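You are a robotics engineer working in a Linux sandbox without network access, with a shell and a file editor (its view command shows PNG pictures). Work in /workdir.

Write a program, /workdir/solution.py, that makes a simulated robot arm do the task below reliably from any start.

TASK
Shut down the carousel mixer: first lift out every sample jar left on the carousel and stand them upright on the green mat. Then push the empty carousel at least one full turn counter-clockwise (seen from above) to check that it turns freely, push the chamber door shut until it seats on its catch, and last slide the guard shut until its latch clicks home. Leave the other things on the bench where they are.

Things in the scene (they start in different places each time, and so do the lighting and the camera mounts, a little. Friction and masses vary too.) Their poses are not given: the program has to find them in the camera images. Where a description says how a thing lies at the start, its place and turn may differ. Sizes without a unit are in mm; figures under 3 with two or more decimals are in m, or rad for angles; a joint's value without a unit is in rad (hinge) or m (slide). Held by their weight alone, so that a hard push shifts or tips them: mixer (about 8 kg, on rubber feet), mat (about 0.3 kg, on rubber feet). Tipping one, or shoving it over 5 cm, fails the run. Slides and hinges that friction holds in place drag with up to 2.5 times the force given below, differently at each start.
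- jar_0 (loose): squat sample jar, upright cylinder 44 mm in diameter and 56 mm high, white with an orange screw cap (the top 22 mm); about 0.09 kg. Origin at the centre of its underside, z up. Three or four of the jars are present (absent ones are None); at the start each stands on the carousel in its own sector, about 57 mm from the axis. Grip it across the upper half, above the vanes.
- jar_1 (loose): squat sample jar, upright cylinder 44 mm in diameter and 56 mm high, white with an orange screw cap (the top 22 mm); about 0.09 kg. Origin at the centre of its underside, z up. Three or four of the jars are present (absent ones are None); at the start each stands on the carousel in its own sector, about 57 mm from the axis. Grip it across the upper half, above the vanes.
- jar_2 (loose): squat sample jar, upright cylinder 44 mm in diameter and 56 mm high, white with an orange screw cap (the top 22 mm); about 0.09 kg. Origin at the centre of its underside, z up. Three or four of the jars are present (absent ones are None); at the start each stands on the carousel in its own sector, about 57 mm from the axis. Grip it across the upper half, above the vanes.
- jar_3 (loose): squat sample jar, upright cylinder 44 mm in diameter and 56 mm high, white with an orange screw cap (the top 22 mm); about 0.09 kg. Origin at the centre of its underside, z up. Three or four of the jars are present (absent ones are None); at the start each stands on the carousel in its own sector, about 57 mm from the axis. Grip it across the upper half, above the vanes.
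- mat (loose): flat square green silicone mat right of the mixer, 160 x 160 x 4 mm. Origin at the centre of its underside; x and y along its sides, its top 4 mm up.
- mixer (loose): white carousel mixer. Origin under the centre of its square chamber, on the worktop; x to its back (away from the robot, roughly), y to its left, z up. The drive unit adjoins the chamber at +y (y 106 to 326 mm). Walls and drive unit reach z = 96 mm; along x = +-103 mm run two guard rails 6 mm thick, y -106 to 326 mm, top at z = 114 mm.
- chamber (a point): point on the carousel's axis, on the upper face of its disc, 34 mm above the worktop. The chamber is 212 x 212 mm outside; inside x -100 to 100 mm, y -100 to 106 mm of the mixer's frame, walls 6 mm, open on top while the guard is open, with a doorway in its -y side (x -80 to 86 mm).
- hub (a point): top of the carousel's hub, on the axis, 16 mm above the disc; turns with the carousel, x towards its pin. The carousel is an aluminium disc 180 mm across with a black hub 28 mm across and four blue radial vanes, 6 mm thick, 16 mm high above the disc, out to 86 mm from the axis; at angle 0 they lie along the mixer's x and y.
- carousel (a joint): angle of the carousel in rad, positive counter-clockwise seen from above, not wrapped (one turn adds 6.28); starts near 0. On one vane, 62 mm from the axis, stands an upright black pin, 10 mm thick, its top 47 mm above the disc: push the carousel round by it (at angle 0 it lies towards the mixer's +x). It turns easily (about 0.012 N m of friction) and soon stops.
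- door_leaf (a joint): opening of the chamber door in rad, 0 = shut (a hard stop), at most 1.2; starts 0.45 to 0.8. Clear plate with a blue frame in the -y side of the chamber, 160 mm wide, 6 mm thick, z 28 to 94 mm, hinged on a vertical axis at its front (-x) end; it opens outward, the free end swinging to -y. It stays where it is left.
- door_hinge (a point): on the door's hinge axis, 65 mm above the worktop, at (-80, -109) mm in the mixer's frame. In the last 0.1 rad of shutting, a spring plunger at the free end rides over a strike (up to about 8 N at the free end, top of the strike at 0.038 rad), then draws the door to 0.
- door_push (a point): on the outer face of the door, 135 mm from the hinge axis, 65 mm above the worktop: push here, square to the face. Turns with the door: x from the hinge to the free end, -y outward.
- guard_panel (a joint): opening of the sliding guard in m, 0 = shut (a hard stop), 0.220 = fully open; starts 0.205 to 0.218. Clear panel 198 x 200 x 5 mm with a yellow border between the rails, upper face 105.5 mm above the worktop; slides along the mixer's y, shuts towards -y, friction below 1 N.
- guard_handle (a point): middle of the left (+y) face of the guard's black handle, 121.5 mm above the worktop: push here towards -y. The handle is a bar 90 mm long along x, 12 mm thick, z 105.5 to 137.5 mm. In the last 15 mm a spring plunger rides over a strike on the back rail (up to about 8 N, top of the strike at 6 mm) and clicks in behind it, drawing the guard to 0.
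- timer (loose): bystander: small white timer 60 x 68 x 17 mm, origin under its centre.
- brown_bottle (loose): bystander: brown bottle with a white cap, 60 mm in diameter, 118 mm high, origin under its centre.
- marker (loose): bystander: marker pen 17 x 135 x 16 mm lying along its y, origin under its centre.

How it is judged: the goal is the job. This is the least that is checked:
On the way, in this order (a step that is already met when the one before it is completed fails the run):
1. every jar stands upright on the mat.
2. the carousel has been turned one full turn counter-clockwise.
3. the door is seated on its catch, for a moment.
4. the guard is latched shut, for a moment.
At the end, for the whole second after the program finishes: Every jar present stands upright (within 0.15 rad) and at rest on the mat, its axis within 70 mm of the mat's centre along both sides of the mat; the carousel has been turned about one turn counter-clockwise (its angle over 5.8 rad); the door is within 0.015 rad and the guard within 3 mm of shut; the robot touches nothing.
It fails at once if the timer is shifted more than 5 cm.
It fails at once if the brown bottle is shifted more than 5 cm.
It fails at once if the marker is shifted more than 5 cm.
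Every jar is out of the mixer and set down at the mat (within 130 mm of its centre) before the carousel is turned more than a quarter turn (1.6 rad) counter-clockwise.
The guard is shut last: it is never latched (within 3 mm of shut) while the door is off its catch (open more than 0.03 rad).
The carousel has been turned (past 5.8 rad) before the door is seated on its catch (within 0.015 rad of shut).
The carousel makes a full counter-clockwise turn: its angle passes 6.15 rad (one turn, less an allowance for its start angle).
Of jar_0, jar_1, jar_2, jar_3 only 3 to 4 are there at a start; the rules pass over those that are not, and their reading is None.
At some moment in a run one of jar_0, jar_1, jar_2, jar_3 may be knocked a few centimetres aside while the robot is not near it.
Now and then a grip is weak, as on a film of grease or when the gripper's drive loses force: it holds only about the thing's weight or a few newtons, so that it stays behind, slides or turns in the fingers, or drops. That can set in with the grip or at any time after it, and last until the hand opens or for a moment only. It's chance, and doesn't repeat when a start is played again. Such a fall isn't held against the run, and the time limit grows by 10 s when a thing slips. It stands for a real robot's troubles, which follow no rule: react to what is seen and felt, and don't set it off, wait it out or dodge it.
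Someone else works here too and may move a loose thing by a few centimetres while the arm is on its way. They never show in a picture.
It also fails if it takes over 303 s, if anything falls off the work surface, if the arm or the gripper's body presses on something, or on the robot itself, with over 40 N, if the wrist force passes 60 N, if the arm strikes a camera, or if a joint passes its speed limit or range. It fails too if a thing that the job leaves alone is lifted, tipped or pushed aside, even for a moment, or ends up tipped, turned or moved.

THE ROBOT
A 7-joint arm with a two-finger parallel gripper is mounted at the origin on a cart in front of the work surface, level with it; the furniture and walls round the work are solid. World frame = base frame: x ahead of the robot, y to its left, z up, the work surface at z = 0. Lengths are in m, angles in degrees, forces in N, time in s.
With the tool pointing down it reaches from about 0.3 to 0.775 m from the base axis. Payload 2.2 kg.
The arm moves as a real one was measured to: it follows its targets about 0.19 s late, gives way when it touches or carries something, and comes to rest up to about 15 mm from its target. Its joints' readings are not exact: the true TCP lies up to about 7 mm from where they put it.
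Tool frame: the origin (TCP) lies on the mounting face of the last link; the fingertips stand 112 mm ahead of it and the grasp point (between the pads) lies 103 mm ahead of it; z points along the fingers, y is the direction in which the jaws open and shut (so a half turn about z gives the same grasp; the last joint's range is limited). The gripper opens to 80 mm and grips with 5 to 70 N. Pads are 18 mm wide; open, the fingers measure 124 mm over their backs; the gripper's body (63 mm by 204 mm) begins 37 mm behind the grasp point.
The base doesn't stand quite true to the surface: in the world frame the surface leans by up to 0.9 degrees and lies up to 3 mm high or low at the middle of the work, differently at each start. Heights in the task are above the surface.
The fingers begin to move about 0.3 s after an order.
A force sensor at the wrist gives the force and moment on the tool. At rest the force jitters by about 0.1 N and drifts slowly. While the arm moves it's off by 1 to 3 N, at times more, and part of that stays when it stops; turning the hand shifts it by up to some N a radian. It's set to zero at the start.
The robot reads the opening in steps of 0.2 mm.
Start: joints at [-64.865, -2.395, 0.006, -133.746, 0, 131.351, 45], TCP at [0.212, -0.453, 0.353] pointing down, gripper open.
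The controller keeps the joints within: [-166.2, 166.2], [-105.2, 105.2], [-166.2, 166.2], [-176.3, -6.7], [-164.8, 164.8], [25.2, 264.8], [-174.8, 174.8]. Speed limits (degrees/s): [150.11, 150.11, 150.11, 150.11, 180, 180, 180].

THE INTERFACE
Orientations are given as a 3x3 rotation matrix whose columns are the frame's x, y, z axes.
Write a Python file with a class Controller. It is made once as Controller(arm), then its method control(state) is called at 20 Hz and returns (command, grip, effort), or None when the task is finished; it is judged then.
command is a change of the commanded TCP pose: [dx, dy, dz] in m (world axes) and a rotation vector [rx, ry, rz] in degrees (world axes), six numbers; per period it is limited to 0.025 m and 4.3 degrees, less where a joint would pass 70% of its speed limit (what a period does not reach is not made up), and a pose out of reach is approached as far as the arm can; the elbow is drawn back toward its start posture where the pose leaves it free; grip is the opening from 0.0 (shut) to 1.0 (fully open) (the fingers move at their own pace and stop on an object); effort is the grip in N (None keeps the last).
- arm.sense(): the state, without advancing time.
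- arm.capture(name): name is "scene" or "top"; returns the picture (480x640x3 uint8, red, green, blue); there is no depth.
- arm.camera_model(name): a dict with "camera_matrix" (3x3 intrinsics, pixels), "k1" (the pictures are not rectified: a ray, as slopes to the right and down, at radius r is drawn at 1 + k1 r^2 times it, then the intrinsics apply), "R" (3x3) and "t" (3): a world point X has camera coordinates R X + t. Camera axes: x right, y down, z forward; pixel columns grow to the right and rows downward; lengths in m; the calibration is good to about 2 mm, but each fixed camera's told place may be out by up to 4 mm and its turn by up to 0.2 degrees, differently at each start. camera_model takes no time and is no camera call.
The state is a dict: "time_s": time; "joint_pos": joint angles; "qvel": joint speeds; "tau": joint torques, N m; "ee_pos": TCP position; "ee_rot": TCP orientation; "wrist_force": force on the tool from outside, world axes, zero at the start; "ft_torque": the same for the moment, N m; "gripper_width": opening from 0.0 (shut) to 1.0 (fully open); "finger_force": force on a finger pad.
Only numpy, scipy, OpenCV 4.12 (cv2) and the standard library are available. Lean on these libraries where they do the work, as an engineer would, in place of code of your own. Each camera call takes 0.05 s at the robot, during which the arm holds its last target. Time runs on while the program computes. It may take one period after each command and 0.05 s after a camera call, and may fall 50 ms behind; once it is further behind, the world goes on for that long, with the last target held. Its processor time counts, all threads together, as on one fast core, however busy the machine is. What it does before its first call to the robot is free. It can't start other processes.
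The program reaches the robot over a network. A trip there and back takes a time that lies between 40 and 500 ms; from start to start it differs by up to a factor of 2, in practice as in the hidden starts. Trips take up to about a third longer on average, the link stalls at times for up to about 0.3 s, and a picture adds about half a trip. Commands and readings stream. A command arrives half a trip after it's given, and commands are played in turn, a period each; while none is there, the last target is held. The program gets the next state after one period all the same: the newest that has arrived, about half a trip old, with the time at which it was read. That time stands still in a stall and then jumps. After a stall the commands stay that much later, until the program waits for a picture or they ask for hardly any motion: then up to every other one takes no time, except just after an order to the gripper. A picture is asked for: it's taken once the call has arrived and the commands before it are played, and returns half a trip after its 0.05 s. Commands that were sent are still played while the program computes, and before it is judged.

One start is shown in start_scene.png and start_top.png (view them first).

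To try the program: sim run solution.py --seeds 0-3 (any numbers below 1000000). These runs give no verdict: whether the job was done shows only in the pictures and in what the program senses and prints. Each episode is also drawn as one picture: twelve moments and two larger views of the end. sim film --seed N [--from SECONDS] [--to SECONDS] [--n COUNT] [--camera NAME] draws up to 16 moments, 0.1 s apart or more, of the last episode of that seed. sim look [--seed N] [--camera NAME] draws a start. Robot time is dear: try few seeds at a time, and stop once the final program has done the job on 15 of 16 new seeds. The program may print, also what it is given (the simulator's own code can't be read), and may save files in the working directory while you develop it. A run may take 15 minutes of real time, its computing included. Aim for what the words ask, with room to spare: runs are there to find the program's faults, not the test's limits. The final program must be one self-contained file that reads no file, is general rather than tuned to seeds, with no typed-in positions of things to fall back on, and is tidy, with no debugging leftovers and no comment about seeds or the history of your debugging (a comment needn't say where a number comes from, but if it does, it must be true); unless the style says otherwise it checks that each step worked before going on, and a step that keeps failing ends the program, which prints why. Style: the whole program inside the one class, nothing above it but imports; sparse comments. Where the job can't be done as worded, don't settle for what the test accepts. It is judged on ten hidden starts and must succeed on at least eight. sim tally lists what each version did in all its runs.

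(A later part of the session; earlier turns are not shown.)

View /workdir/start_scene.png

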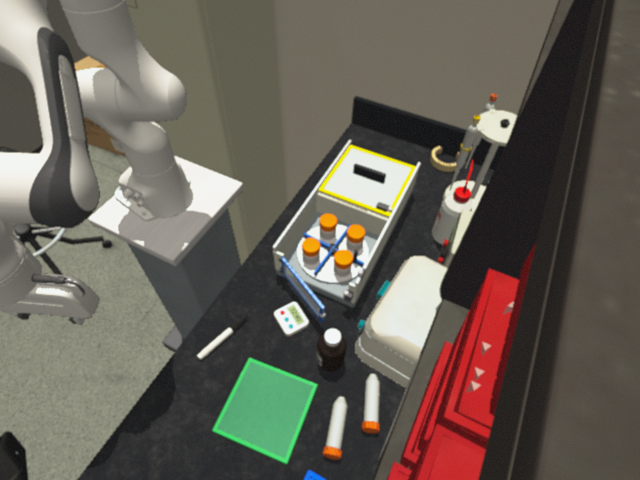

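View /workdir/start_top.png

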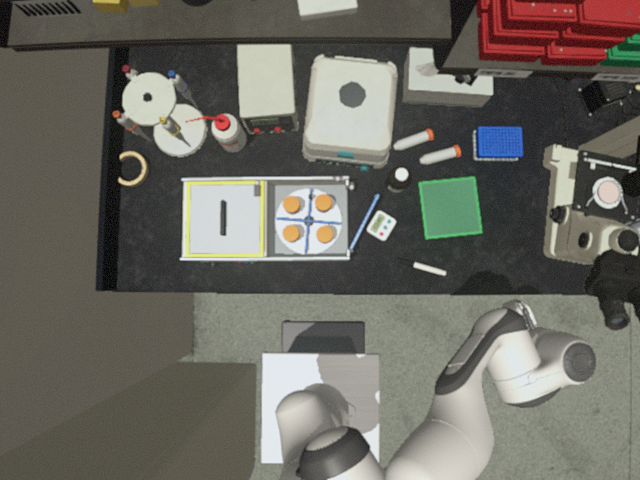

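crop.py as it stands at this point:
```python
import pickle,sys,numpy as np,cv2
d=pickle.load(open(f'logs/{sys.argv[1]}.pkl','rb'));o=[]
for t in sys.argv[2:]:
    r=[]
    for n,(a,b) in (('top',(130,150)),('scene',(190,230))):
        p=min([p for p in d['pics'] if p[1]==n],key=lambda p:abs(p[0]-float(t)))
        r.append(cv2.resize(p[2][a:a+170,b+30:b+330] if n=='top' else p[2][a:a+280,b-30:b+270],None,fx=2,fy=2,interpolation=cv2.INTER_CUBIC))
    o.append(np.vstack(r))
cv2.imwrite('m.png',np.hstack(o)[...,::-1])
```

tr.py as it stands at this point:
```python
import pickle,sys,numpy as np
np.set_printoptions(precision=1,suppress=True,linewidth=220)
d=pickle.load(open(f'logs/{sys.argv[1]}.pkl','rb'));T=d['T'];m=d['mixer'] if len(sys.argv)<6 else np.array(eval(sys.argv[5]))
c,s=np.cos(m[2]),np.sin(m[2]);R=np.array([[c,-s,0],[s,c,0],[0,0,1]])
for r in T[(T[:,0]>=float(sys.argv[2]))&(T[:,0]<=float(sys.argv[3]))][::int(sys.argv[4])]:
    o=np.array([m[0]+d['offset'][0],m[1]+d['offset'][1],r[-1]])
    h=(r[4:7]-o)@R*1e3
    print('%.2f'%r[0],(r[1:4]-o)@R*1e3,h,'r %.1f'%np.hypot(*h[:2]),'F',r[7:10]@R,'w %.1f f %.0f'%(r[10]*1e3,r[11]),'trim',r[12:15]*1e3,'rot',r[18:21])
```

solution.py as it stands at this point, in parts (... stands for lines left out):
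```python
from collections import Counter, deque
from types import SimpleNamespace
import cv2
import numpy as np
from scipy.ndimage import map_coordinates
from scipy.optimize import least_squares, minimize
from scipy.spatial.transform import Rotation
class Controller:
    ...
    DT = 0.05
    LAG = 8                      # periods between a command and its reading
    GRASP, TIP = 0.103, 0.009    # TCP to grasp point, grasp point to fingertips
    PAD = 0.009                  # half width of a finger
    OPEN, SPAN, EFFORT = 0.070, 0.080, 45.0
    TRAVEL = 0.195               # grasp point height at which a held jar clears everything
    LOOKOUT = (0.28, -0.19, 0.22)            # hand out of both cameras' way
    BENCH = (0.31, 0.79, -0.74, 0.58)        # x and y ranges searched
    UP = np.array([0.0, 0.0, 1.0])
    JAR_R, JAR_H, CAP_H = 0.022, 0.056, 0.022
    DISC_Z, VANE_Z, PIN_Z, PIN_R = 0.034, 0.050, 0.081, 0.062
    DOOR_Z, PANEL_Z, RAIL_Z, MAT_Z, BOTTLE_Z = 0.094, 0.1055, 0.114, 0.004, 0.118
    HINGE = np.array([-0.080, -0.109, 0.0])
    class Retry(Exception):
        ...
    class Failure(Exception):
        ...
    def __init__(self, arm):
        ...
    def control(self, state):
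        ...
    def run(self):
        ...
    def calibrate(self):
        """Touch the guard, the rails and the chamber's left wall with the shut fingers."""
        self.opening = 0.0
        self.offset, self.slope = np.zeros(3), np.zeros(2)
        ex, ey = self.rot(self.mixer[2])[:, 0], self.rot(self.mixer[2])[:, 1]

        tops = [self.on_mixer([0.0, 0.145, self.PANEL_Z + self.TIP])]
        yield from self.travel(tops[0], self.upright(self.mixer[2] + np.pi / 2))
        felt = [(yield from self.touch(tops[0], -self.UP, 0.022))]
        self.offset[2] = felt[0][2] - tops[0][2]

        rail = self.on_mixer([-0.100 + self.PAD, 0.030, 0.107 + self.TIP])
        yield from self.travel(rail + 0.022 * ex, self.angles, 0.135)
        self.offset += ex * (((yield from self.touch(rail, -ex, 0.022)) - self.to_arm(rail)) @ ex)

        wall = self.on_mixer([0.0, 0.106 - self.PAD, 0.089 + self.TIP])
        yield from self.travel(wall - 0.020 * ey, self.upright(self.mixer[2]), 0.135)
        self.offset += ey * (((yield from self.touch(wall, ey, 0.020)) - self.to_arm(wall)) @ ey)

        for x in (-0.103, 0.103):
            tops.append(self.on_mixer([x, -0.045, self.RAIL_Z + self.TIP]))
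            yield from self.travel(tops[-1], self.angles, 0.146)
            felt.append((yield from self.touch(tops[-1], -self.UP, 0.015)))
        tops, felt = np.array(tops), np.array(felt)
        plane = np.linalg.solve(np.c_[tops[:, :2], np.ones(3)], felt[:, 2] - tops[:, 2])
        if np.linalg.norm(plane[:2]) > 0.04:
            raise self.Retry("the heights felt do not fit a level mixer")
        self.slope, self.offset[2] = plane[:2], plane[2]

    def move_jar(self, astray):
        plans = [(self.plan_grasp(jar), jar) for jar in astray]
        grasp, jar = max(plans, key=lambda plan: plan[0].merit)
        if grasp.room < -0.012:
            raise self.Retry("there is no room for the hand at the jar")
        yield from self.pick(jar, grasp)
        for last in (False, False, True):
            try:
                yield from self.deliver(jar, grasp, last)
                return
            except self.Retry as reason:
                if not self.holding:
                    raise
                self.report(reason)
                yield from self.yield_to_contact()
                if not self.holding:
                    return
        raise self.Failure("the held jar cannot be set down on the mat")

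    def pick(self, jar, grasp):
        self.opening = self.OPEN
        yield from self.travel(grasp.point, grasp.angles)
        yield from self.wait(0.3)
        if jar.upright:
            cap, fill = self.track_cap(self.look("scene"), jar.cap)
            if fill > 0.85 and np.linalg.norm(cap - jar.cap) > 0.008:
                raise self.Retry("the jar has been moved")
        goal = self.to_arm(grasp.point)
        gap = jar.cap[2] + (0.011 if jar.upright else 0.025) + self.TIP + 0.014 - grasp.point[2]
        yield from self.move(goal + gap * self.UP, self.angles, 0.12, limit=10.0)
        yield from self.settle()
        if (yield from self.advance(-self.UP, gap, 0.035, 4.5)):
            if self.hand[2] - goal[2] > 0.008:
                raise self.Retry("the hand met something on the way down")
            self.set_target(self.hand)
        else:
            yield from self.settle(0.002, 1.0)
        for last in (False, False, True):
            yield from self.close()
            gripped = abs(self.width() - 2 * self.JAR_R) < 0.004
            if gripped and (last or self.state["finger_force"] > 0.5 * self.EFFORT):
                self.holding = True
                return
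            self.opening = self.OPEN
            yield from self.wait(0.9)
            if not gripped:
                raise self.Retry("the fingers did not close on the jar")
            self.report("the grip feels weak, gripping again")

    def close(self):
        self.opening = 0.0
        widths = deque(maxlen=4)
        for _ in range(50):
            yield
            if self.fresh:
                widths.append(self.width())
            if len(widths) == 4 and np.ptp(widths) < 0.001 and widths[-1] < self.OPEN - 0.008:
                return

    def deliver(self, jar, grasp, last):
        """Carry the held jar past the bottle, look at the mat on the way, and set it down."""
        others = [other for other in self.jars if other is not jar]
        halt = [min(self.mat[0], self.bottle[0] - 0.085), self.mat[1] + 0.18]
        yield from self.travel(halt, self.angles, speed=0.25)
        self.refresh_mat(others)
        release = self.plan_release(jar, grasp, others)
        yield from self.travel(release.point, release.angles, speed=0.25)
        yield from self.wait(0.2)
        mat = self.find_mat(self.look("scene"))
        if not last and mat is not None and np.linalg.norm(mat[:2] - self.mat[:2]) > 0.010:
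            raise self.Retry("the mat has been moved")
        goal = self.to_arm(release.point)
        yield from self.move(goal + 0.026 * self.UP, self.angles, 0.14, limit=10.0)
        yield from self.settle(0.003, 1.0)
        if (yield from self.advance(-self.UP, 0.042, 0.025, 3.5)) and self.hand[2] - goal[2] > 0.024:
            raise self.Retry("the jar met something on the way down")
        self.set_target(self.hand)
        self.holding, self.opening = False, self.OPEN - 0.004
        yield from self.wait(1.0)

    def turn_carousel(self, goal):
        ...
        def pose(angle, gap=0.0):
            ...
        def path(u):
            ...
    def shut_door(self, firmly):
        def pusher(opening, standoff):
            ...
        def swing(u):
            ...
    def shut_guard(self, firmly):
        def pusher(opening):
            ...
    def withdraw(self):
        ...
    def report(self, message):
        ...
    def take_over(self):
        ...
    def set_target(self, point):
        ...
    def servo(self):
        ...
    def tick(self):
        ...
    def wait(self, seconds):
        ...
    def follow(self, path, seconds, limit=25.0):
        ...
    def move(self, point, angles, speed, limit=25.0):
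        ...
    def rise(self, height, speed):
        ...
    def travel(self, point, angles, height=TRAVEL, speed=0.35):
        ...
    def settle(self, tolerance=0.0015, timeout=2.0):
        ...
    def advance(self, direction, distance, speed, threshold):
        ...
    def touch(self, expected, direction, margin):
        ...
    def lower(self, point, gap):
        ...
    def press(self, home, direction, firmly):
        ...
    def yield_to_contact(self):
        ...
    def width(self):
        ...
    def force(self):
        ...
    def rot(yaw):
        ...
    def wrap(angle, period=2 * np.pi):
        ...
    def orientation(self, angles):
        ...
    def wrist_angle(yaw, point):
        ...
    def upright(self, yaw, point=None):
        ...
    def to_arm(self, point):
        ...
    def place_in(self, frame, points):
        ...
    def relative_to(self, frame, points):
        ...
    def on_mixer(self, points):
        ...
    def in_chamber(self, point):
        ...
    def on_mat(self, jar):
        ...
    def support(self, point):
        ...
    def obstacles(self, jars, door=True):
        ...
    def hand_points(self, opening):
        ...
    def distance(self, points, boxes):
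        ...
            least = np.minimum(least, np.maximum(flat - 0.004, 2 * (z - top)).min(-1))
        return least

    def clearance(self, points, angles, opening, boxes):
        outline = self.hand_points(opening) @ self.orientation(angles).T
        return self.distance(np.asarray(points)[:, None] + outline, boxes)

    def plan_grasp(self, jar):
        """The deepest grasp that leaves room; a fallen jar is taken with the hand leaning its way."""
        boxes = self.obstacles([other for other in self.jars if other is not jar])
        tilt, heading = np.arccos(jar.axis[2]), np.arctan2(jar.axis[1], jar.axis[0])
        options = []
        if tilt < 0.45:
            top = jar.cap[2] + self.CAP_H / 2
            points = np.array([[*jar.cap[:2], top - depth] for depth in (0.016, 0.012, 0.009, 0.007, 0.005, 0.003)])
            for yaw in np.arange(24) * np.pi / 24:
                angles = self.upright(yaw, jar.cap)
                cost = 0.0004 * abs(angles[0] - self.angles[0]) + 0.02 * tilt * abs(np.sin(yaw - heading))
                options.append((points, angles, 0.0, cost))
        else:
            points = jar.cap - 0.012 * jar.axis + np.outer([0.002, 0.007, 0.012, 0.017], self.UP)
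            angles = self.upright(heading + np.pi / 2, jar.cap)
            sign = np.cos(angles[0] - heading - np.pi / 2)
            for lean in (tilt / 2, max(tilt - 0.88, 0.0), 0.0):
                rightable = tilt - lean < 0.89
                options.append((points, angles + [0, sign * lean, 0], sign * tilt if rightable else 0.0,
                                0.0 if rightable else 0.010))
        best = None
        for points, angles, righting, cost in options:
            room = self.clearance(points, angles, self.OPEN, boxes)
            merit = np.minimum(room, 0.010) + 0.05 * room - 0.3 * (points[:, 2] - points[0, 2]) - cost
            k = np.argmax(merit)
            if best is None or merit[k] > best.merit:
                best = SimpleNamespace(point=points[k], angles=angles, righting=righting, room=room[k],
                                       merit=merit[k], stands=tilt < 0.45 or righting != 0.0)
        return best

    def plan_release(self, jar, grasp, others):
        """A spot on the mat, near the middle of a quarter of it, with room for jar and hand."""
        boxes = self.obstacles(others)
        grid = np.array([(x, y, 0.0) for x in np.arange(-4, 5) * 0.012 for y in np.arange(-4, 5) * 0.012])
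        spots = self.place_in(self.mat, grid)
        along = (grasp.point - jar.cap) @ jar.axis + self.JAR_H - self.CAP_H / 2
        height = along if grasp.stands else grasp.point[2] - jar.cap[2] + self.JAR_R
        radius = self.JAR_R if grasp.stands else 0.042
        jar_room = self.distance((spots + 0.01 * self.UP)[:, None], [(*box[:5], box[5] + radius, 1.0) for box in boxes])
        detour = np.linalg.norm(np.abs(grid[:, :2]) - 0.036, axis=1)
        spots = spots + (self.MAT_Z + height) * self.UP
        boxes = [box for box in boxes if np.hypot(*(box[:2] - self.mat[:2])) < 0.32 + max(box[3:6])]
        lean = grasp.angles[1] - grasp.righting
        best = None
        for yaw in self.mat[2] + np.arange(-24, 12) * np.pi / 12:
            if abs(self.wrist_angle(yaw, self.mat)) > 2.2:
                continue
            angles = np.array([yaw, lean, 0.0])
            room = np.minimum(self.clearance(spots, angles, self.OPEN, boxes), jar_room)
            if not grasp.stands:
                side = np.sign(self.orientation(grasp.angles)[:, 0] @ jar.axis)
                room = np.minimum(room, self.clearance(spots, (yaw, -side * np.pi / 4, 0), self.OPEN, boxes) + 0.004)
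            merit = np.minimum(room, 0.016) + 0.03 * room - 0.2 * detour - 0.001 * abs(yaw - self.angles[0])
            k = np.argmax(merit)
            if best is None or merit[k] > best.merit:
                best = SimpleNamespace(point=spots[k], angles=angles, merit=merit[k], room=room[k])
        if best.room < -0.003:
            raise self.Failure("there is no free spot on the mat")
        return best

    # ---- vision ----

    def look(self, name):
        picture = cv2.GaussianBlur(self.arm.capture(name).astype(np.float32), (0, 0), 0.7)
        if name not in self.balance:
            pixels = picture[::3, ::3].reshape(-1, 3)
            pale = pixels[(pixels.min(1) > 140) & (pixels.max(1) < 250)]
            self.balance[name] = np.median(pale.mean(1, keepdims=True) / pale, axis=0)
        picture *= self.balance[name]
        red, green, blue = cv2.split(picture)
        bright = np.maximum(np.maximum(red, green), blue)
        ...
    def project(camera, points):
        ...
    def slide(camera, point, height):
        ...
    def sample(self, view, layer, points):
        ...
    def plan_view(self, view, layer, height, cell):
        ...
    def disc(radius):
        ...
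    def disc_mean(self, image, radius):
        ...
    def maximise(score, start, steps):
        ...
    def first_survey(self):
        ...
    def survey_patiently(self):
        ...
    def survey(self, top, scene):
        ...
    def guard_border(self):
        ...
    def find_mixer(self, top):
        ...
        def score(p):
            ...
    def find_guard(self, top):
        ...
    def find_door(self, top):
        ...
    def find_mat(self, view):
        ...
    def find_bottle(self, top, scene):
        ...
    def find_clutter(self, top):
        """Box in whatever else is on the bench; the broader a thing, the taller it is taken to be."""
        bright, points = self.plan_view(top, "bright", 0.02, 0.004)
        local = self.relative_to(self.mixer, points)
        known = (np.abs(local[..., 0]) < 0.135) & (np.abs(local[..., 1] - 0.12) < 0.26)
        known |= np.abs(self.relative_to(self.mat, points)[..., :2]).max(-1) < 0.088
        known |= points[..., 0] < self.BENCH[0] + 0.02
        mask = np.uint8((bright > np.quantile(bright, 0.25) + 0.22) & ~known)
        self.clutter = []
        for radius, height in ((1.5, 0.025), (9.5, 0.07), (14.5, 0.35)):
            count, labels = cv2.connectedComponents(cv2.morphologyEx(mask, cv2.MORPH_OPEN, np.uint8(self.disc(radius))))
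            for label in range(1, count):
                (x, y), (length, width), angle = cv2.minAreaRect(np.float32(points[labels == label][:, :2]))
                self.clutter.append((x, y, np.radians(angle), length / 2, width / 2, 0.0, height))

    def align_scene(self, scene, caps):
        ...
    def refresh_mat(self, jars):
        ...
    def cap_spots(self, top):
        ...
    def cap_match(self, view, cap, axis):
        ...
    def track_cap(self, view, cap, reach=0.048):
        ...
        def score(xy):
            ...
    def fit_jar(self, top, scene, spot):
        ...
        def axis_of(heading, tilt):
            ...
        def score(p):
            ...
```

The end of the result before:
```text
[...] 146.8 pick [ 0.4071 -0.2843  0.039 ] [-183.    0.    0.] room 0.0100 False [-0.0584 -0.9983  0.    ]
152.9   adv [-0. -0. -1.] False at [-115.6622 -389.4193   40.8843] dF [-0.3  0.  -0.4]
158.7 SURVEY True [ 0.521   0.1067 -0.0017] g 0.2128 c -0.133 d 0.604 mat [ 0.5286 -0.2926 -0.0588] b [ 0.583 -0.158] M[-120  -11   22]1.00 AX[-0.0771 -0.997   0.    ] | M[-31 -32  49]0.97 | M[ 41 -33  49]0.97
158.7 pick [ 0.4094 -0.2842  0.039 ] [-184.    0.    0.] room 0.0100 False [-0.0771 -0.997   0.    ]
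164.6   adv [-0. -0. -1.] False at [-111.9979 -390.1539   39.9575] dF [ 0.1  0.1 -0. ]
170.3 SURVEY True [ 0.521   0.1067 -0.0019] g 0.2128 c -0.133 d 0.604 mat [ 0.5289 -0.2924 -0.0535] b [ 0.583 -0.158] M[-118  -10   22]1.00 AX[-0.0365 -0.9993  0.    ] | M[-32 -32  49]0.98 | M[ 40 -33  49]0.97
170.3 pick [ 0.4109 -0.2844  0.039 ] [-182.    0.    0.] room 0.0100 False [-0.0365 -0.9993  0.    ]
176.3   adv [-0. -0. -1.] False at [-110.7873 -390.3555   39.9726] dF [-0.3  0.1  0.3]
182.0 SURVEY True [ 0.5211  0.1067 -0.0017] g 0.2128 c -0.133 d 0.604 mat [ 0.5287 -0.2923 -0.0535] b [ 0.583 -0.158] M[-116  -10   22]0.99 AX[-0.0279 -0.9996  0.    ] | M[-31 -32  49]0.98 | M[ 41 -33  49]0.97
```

```bash
cd /workdir; python3 crop.py 003 49.6 87.9; sim film --seed 3 --from 93 --to 97 --n 4 --camera scene; python3 tr.py 003 94.4 97 4
```

View /workdir/m.png

```text
picture: /workdir/pics/part_0_3.png
94.40 [-124.2 -390.3   38.9] [-125.2 -389.6   42.9] r 409.2 F [-0.1  0.1  0.3] w 70.0 f 0 trim [ 5.6 -4.4 -2. ] rot [ 0.  0. -0.]
94.60 [-124.2 -390.3   38.9] [-125.  -389.8   38.8] r 409.3 F [0.  0.2 0.1] w 70.0 f 0 trim [ 5.8 -4.5 -2. ] rot [0.  0.1 0. ]
94.80 [-124.2 -390.3   38.9] [-124.2 -390.4   38.4] r 409.6 F [-0.  -0.1  0.1] w 70.0 f 0 trim [ 5.9 -4.6 -1.9] rot [-0.  0.  0.]
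95.00 [-124.2 -390.3   38.9] [-123.6 -390.8   38.8] r 409.8 F [ 0.  -0.2 -0.1] w 70.0 f 0 trim [ 5.8 -4.5 -1.8] rot [-0.1 -0.   0. ]
95.20 [-124.2 -390.3   38.9] [-123.5 -390.8   38.8] r 409.9 F [ 0.   0.  -0.2] w 70.0 f 0 trim [ 5.6 -4.3 -1.8] rot [-0.1 -0.   0. ]
95.40 [-124.2 -390.3   38.9] [-123.5 -390.8   38.8] r 409.9 F [-0.   0.   0.1] w 56.7 f 0 trim [ 5.3 -4.1 -1.8] rot [-0.1 -0.   0. ]
95.60 [-124.2 -390.3   38.9] [-123.6 -390.9   38.8] r 410.0 F [ 0.1 -0.2 -0.7] w 39.3 f 42 trim [ 5.1 -3.9 -1.8] rot [-0.1  0.   0. ]
95.80 [-124.2 -390.3   38.9] [-123.6 -390.9   38.7] r 410.0 F [ 0.3 -0.4  0.1] w 39.3 f 42 trim [ 4.9 -3.7 -1.7] rot [-0.1  0.   0. ]
96.00 [-124.2 -390.3   38.9] [-123.6 -390.9   38.7] r 410.0 F [ 0.1 -0.2 -0.1] w 39.3 f 42 trim [ 4.7 -3.5 -1.7] rot [-0.1  0.   0. ]
96.20 [-124.2 -390.3   38.9] [-123.6 -390.9   38.7] r 410.0 F [ 0.  -0.2  0.7] w 40.2 f 6 trim [ 4.6 -3.2 -1.6] rot [-0.1  0.   0. ]
96.40 [-124.2 -390.3   38.9] [-123.5 -390.8   38.7] r 409.9 F [ 0.  -0.   0.2] w 57.4 f 0 trim [ 4.4 -3.1 -1.6] rot [-0.1  0.   0.1]
96.60 [-124.2 -390.3   38.9] [-123.5 -390.7   38.7] r 409.8 F [ 0.  -0.2  0. ] w 69.5 f 0 trim [ 4.1 -2.9 -1.5] rot [-0.1  0.   0.1]
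96.80 [-124.2 -390.3   38.9] [-123.5 -390.7   38.7] r 409.8 F [0.2 0.  0.1] w 70.0 f 0 trim [ 3.9 -2.7 -1.4] rot [-0.1  0.   0.1]
97.00 [-124.2 -390.3   38.9] [-123.5 -390.7   38.7] r 409.8 F [ 0.  -0.1  0.1] w 70.0 f 0 trim [ 3.7 -2.6 -1.4] rot [-0.1  0.   0.1]
```

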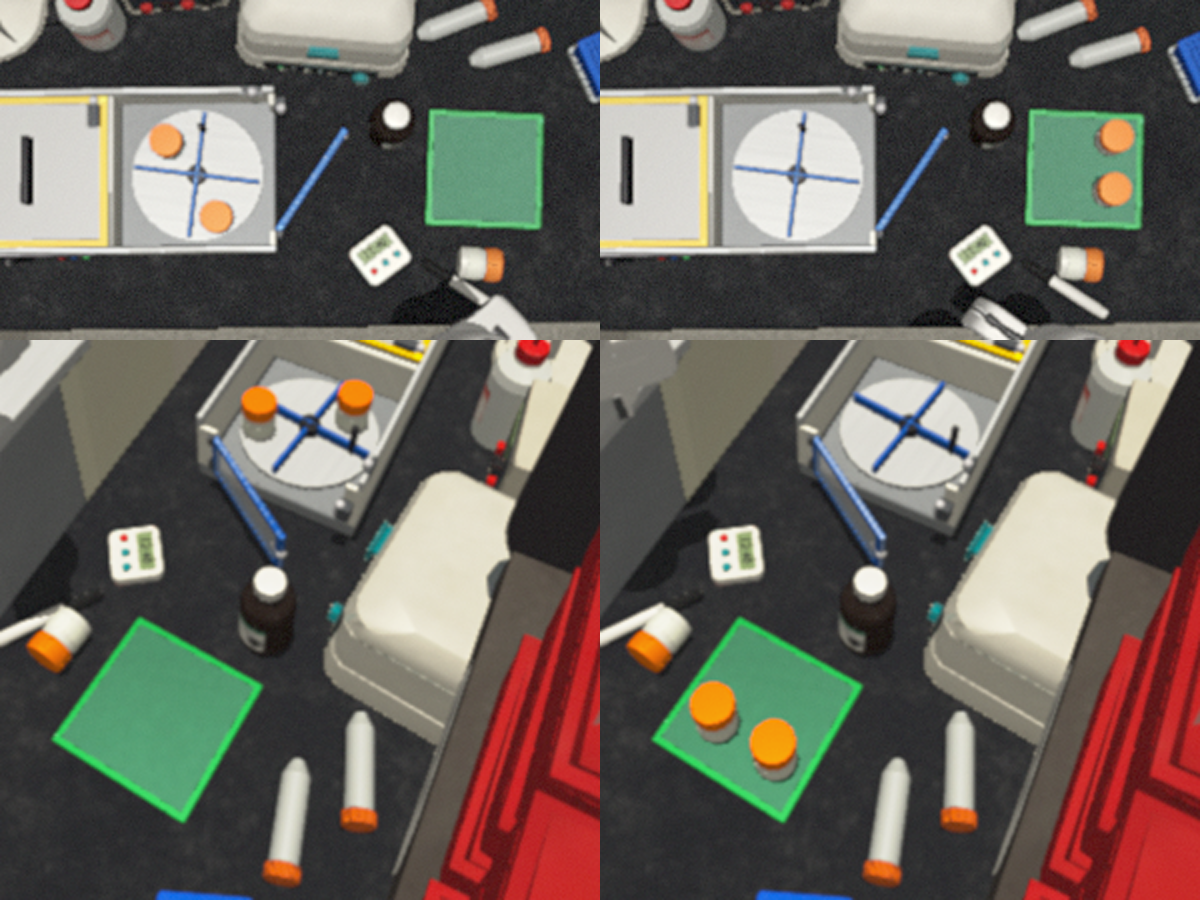

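```bash
cd /workdir; python3 - <<'E'
s=open('solution.py').read()
def between(a,b,new):
    global s
    i=s.index(a);j=s.index(b,i);s=s[:i]+new+s[j:]
def rep(a,b):
    global s
    assert a in s,a
    s=s.replace(a,b)
between('    def plan_grasp','    # ---- vision','''    def plan_grasp(self, jar):
        """The deepest grasp that leaves room.

        A fallen jar is taken with the hand leaning towards its cap, so that leaning the other
        way stands it up. Where that does not fit, it is first laid down somewhere roomier.
        """
        def option(points, angles, cost, stands, righting=0.0, width=2 * self.JAR_R):
            opening = min(width + 0.026, self.SPAN)
            room = self.clearance(points, angles, opening, boxes)
            merit = np.minimum(room, 0.010) + 0.05 * room - 0.3 * (points[:, 2] - points[0, 2]) - cost
            k = np.argmax(merit)
            return SimpleNamespace(point=points[k], angles=angles, stands=stands, righting=righting,
                                   width=width, opening=opening, room=room[k], merit=merit[k])

        boxes = self.obstacles([other for other in self.jars if other is not jar])
        tilt, heading = np.arccos(jar.axis[2]), np.arctan2(jar.axis[1], jar.axis[0])
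        options = []
        if tilt < 0.45:
            points = jar.cap + np.outer([-0.005, -0.001, 0.002, 0.004, 0.006, 0.008], self.UP)
            for yaw in np.arange(24) * np.pi / 24:
                angles = self.upright(yaw, jar.cap)
                cost = 0.0004 * abs(angles[0] - self.angles[0]) + 0.02 * tilt * abs(np.sin(yaw - heading))
                options.append(option(points, angles, cost, True))
        else:
            middle = jar.cap - jar.axis * (self.JAR_H - self.CAP_H) / 2
            points = middle + 0.005 * jar.axis + np.outer([0.002, 0.006, 0.010, 0.014], self.UP)
            across = self.upright(heading + np.pi / 2, jar.cap)
            sign = np.cos(across[0] - heading - np.pi / 2)
            for lean in (tilt / 2, max(tilt - 0.88, 0.0)):
                options.append(option(points, across + [0, sign * lean, 0], 0.0, True, sign * tilt))
            options.append(option(points, across, 0.008, False))
            if tilt > 1.2:
                points = middle + np.outer([0.008, 0.013, 0.018, 0.022], self.UP)
                options.append(option(points, self.upright(heading, jar.cap), 0.008, False, width=self.JAR_H))
        return max(options, key=lambda grasp: grasp.merit)

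    def plan_release(self, jar, grasp, others):
        """A spot on the mat, near the middle of a quarter of it, with room for jar and hand."""
        boxes = [box for box in self.obstacles(others) if np.hypot(*(box[:2] - self.mat[:2])) < 0.32 + max(box[3:6])]
        grid = np.array([(x, y, 0.0) for x in np.arange(-4, 5) * 0.012 for y in np.arange(-4, 5) * 0.012])
        detour = np.linalg.norm(np.abs(grid[:, :2]) - 0.036, axis=1)
        if grasp.stands:
            radius, height = self.JAR_R, (grasp.point - jar.cap) @ jar.axis + self.JAR_H - self.CAP_H / 2
        else:
            radius, height = 0.038, grasp.point[2] - jar.cap[2] + self.JAR_R
        spots = self.place_in(self.mat, grid) + (self.MAT_Z + height) * self.UP
        jar_room = self.distance(spots[:, None], [(*box[:5], box[5] + radius, 1.0) for box in boxes])
        options = []
        for yaw in self.mat[2] + np.arange(-24, 12) * np.pi / 12:
            if abs(self.wrist_angle(yaw, self.mat)) > 2.35:
                continue
            angles = np.array([yaw, grasp.angles[1] - grasp.righting, 0.0])
            room = np.minimum(self.clearance(spots, angles, grasp.opening - 0.004, boxes), jar_room)
            merit = np.minimum(room, 0.016) + 0.03 * room - 0.2 * detour - 0.001 * abs(yaw - self.angles[0])
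            if not grasp.stands:
                heading = np.arctan2(jar.axis[1], jar.axis[0]) + yaw - grasp.angles[0]
                regrasp = np.c_[spots[:, :2], np.full(len(spots), self.MAT_Z + self.JAR_R + 0.002)]
                merit += np.minimum(self.clearance(regrasp, (heading + np.pi / 2, np.pi / 4, 0), self.OPEN, boxes), 0.012)
            k = np.argmax(np.where(room > -0.003, merit, -1.0))
            if room[k] > -0.003:
                options.append(SimpleNamespace(point=spots[k], angles=angles, merit=merit[k], room=room[k]))
        if not options:
            raise self.Failure("there is no free spot on the mat")
        return max(options, key=lambda release: release.merit)

''')
rep('''        plans = [(self.plan_grasp(jar), jar) for jar in astray]
        grasp, jar = max(plans, key=lambda plan: plan[0].merit)
''','''        plans = [(self.plan_grasp(jar), jar) for jar in astray]
        fallen = [(grasp, jar) for grasp, jar in plans if not jar.upright and grasp.room > 0.004]
        grasp, jar = max(fallen or plans, key=lambda plan: plan[0].merit)
''')
rep('''        self.opening = self.OPEN
        yield from self.travel(grasp''','''        self.opening = grasp.opening
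        yield from self.travel(grasp''')
rep('''            gripped = abs(self.width() - 2 * self.JAR_R) < 0.004
''','''            gripped = abs(self.width() - grasp.width) < (0.004 if jar.upright else 0.008)
''')
rep('''            self.opening = self.OPEN
            yield from self.wait(0.9)''','''            self.opening = grasp.opening
            yield from self.wait(0.9)''')
rep("self.holding, self.opening = False, self.OPEN - 0.004","self.holding, self.opening = False, grasp.opening - 0.004")
rep("widths[-1] < self.OPEN - 0.008","widths[-1] < wide - 0.008")
rep("        self.opening = 0.0\n        widths = deque(maxlen=4)","        self.opening, wide, widths = 0.0, self.opening, deque(maxlen=4)")
rep("((1.5, 0.025),","((1.5, 0.018),")
rep('''                self.clutter.append((x, y, np.radians(angle), length / 2, width / 2, 0.0, height))''','''                half = np.array([length, width]) / 2
                if half.min() < 0.012 and half.max() > 0.03:      # a pen's dark cap does not show
                    half[half.argmax()] += 0.04
                self.clutter.append((x, y, np.radians(angle), *half, 0.0, height))''')
open('solution.py','w').write(s)
E
(cat solution.py wrap.txt drop.txt; echo "DROPS={1:(lambda s:[.47,-.2],-.9,.10)}") > devd.py; sim run devd.py --seeds 3; tail -n +13 logs/004.txt
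(cat solution.py wrap.txt drop.txt; echo "DROPS={3:(lambda s:s.on_mixer([-.03,.03,0]),-.8,.16)}") > devd.py; sim run devd.py --seeds 4; tail -n +12 logs/005.txt
```

```text
seed 3: stopped at 84.77 s: the force at the wrist passed 60 N (84.77 s, 1.12 s of it while the program computed)
  peaks (forces smoothed over 0.04 s; joint_speed as a share of its limit): {'wrist_N': 60.44, 'joint_speed': 0.7}; upsets: ['jar_2 knocked at 31.1 s', 'mat was moved 25 mm at 42.4 s']
  printed:
    46 s: moving the jars: TEST DROP
    84 s: moving the jars: the fingers did not close on the jar
    Stopped: the hand met unexpected resistance
    /workdir/logs/004 80.0   adv [-0. -0. -1.] False at [ 21.5378 -35.335   88.0749] dF [ 0.2  0.3 -0.2]
seed 3 drawn, picture: /workdir/pics/film_23_3.png
1 run
32.0 SURVEY True [ 0.521   0.1067 -0.0019] g 0.2129 c -0.132 d 0.618 mat [ 0.5414 -0.3136 -0.0555] b [ 0.583 -0.158] C[42 38 79]0.92 | C[-35  39  79]0.91 | C[-60 -29  79]0.91
32.0 pick [0.486  0.1461 0.083 ] [-45.   0.   0.] room 0.0120 True [0. 0. 1.]
34.9   track [-0.1 -1.3] 0.96
37.9   adv [-0. -0. -1.] False at [-33.1441  39.6974  86.2034] dF [ 0.1 -0.2 -0.2]
39.6 lifted w 0.0430 f 45.0
49.5 SURVEY True [ 0.5211  0.1067 -0.0018] g 0.2128 c -0.133 d 0.606 mat [ 0.5287 -0.2923 -0.0517] b [ 0.583 -0.158] M[-135  -16   22]0.99 AX[ 0.0858 -0.9963  0.    ] | C[42 38 79]0.92 | C[-60 -29  79]0.91
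49.5 pick [ 0.3924 -0.2896  0.036 ] [ 5. 40.  0.] room 0.0094 True [ 0.0858 -0.9963  0.    ]
57.1   adv [-0. -0. -1.] False at [-131.975  -393.0348   40.1115] dF [ 0.2  0.1 -0.4]
59.0 lifted w 0.0407 f 43.7
62.0 place [-0.036 -0.036  0.037] [ 42. -50.   0.] room 0.0428
68.8   adv [-0. -0. -1.] True at [ -29.6589 -433.1379   38.2319] dF [-1.2  0.8  4.1]
72.7 SURVEY True [ 0.5211  0.1067 -0.0017] g 0.2128 c -0.133 d 0.606 mat [ 0.5288 -0.2925 -0.0565] b [ 0.583 -0.158] M[-23 -48  49]0.98 | C[42 38 79]0.92 | C[-60 -29  79]0.91
72.7 pick [0.4612 0.0781 0.083 ] [75.  0.  0.] room 0.0118 True [0. 0. 1.]
75.1   track [-0.2 -6.7] 0.34
80.0   adv [-0. -0. -1.] False at [ 21.5378 -35.335   88.0749] dF [ 0.2  0.3 -0.2]
seed 4: ran (110.29 s, 3.96 s of it while the program computed)
  peaks (forces smoothed over 0.04 s; joint_speed as a share of its limit): {'wrist_N': 18.0, 'joint_speed': 0.53}
  printed:
    87 s: moving the jars: TEST DROP
    91 s: moving the jars: there is no room for the hand at the jar
    93 s: moving the jars: there is no room for the hand at the jar
    95 s: moving the jars: there is no room for the hand at the jar
    97 s: moving the jars: there is no room for the hand at the jar
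    100 s: moving the jars: there is no room for the hand at the jar
    102 s: moving the jars: there is no room for the hand at the jar
    104 s: moving the jars: there is no room for the hand at the jar
    106 s: moving the jars: there is no room for the hand at the jar
    Stopped: moving the jars has not worked in 11 attempts
    /workdir/logs/005 108.3 SURVEY True [ 0.5147  0.1013 -0.1117] g 0.2166 c 0.081 d 0.580 mat [ 0.5069 -0.3334  0.1974] b [ 0.598 -0.176] M[37 41 49]0.97 | M[-32 -33  49]0.97 | C[-78  95  48]0.85 AX[0.1794 0.9511 0.2515]
seed 4 drawn, picture: /workdir/pics/film_24_4.png
1 run
30.2 cal [ 0.0084 -0.0006  0.0061] [-0.0021 -0.0014]
33.0 SURVEY True [ 0.5149  0.1007 -0.111 ] g 0.2171 c 0.026 d 0.576 mat [ 0.507  -0.3334  0.1945] b [ 0.598 -0.176] C[ 37 -40  79]0.91 | C[-42  44  79]0.91 | C[40 39 79]0.91
33.0 pick [0.5589 0.1355 0.085 ] [45.  0.  0.] room 0.0100 True [0. 0. 1.]
35.7   track [-0.5 -0.4] 0.97
40.5   adv [-0. -0. -1.] False at [37.4728 38.337  90.4769] dF [ 0.1 -0.3  0.3]
42.7 lifted w 0.0428 f 45.0
45.6 place [-0.036 -0.036  0.055] [41.  0.  0.] room 0.0500
50.6   adv [-0. -0. -1.] True at [  18.7733 -478.2583   56.7959] dF [-1.   0.8  4.2]
54.5 SURVEY True [ 0.5149  0.1007 -0.1109] g 0.2171 c 0.026 d 0.578 mat [ 0.5071 -0.3336  0.1974] b [ 0.598 -0.176] M[-32 -33  49]0.97 | C[ 37 -40  79]0.91 | C[-42  44  79]0.91
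54.5 pick [0.5474 0.0569 0.074 ] [-90.   0.   0.] room 0.0106 True [0. 0. 1.]
58.1   track [-0.7 -1. ] 0.94
61.2   adv [-0. -0. -1.] False at [ 38.792  -39.6568  76.4831] dF [-0.   0.  -0.1]
62.6 lifted w 0.0430 f 45.0
65.4   track [ 1.1 -0. ] 0.98
65.4 place [0.036 0.036 0.044] [-64.   0.   0.] room 0.0388
71.0   adv [-0. -0. -1.] True at [  62.5998 -385.8982   45.3989] dF [-0.4  1.   3.5]
75.0 SURVEY True [ 0.5149  0.1006 -0.1111] g 0.2171 c 0.032 d 0.580 mat [ 0.5069 -0.3336  0.1974] b [ 0.598 -0.176] M[37 41 49]0.97 | M[-32 -33  49]0.97 | C[-42  44  79]0.90
75.0 pick [0.4778 0.1492 0.087 ] [-60.   0.   0.] room 0.0101 True [0. 0. 1.]
77.4   track [-1.  -0.9] 0.97
80.1   adv [-0. -0. -1.] False at [-40.8938  44.3127  89.6403] dF [-0.5  0.2 -0.6]
82.1 lifted w 0.0428 f 45.0
90.7 SURVEY True [ 0.5148  0.1013 -0.1121] g 0.2165 c 0.081 d 0.580 mat [ 0.5069 -0.3336  0.1974] b [ 0.598 -0.176] M[37 41 49]0.97 | M[-32 -33  49]0.97 | C[-78  95  51]0.84 AX[0.2514 0.9324 0.2596]
92.9 SURVEY True [ 0.5148  0.1013 -0.112 ] g 0.2166 c 0.081 d 0.578 mat [ 0.507  -0.3337  0.2004] b [ 0.598 -0.176] M[37 41 49]0.97 | M[-32 -32  49]0.97 | C[-78  95  49]0.85 AX[0.178  0.9527 0.2463]
95.1 SURVEY True [ 0.5148  0.1013 -0.1118] g 0.2166 c 0.081 d 0.580 mat [ 0.5069 -0.3336  0.1974] b [ 0.598 -0.176] M[37 41 49]0.97 | M[-32 -33  49]0.97 | C[-79  95  48]0.84 AX[0.1531 0.9555 0.252 ]
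97.3 SURVEY True [ 0.5147  0.1013 -0.1119] g 0.2166 c 0.081 d 0.580 mat [ 0.5069 -0.3334  0.1974] b [ 0.598 -0.176] M[37 41 49]0.97 | M[-32 -33  49]0.97 | C[-78  95  49]0.86 AX[0.1607 0.9567 0.2428]
99.5 SURVEY True [ 0.5147  0.1013 -0.1117] g 0.2166 c 0.081 d 0.580 mat [ 0.5069 -0.3336  0.1974] b [ 0.598 -0.176] M[37 41 49]0.97 | M[-32 -33  49]0.97 | C[-78  95  49]0.86 AX[0.1607 0.9567 0.2428]
101.7 SURVEY True [ 0.5148  0.1013 -0.1116] g 0.2166 c 0.081 d 0.580 mat [ 0.5069 -0.3334  0.1974] b [ 0.598 -0.176] M[37 41 49]0.97 | M[-32 -33  49]0.97 | C[-78  95  50]0.85 AX[0.1984 0.9457 0.2576]
103.9 SURVEY True [ 0.5148  0.1013 -0.112 ] g 0.2166 c 0.081 d 0.580 mat [ 0.5067 -0.3337  0.1974] b [ 0.598 -0.176] M[38 41 49]0.97 | M[-32 -33  49]0.97 | C[-78  95  49]0.85 AX[0.1719 0.9527 0.2505]
106.1 SURVEY True [ 0.5148  0.1013 -0.1118] g 0.2166 c 0.081 d 0.580 mat [ 0.5067 -0.3337  0.1974] b [ 0.598 -0.176] M[37 41 49]0.97 | M[-32 -33  49]0.97 | C[-78  95  49]0.85 AX[0.181  0.9512 0.2501]
108.3 SURVEY True [ 0.5147  0.1013 -0.1117] g 0.2166 c 0.081 d 0.580 mat [ 0.5069 -0.3334  0.1974] b [ 0.598 -0.176] M[37 41 49]0.97 | M[-32 -33  49]0.97 | C[-78  95  48]0.85 AX[0.1794 0.9511 0.2515]
```

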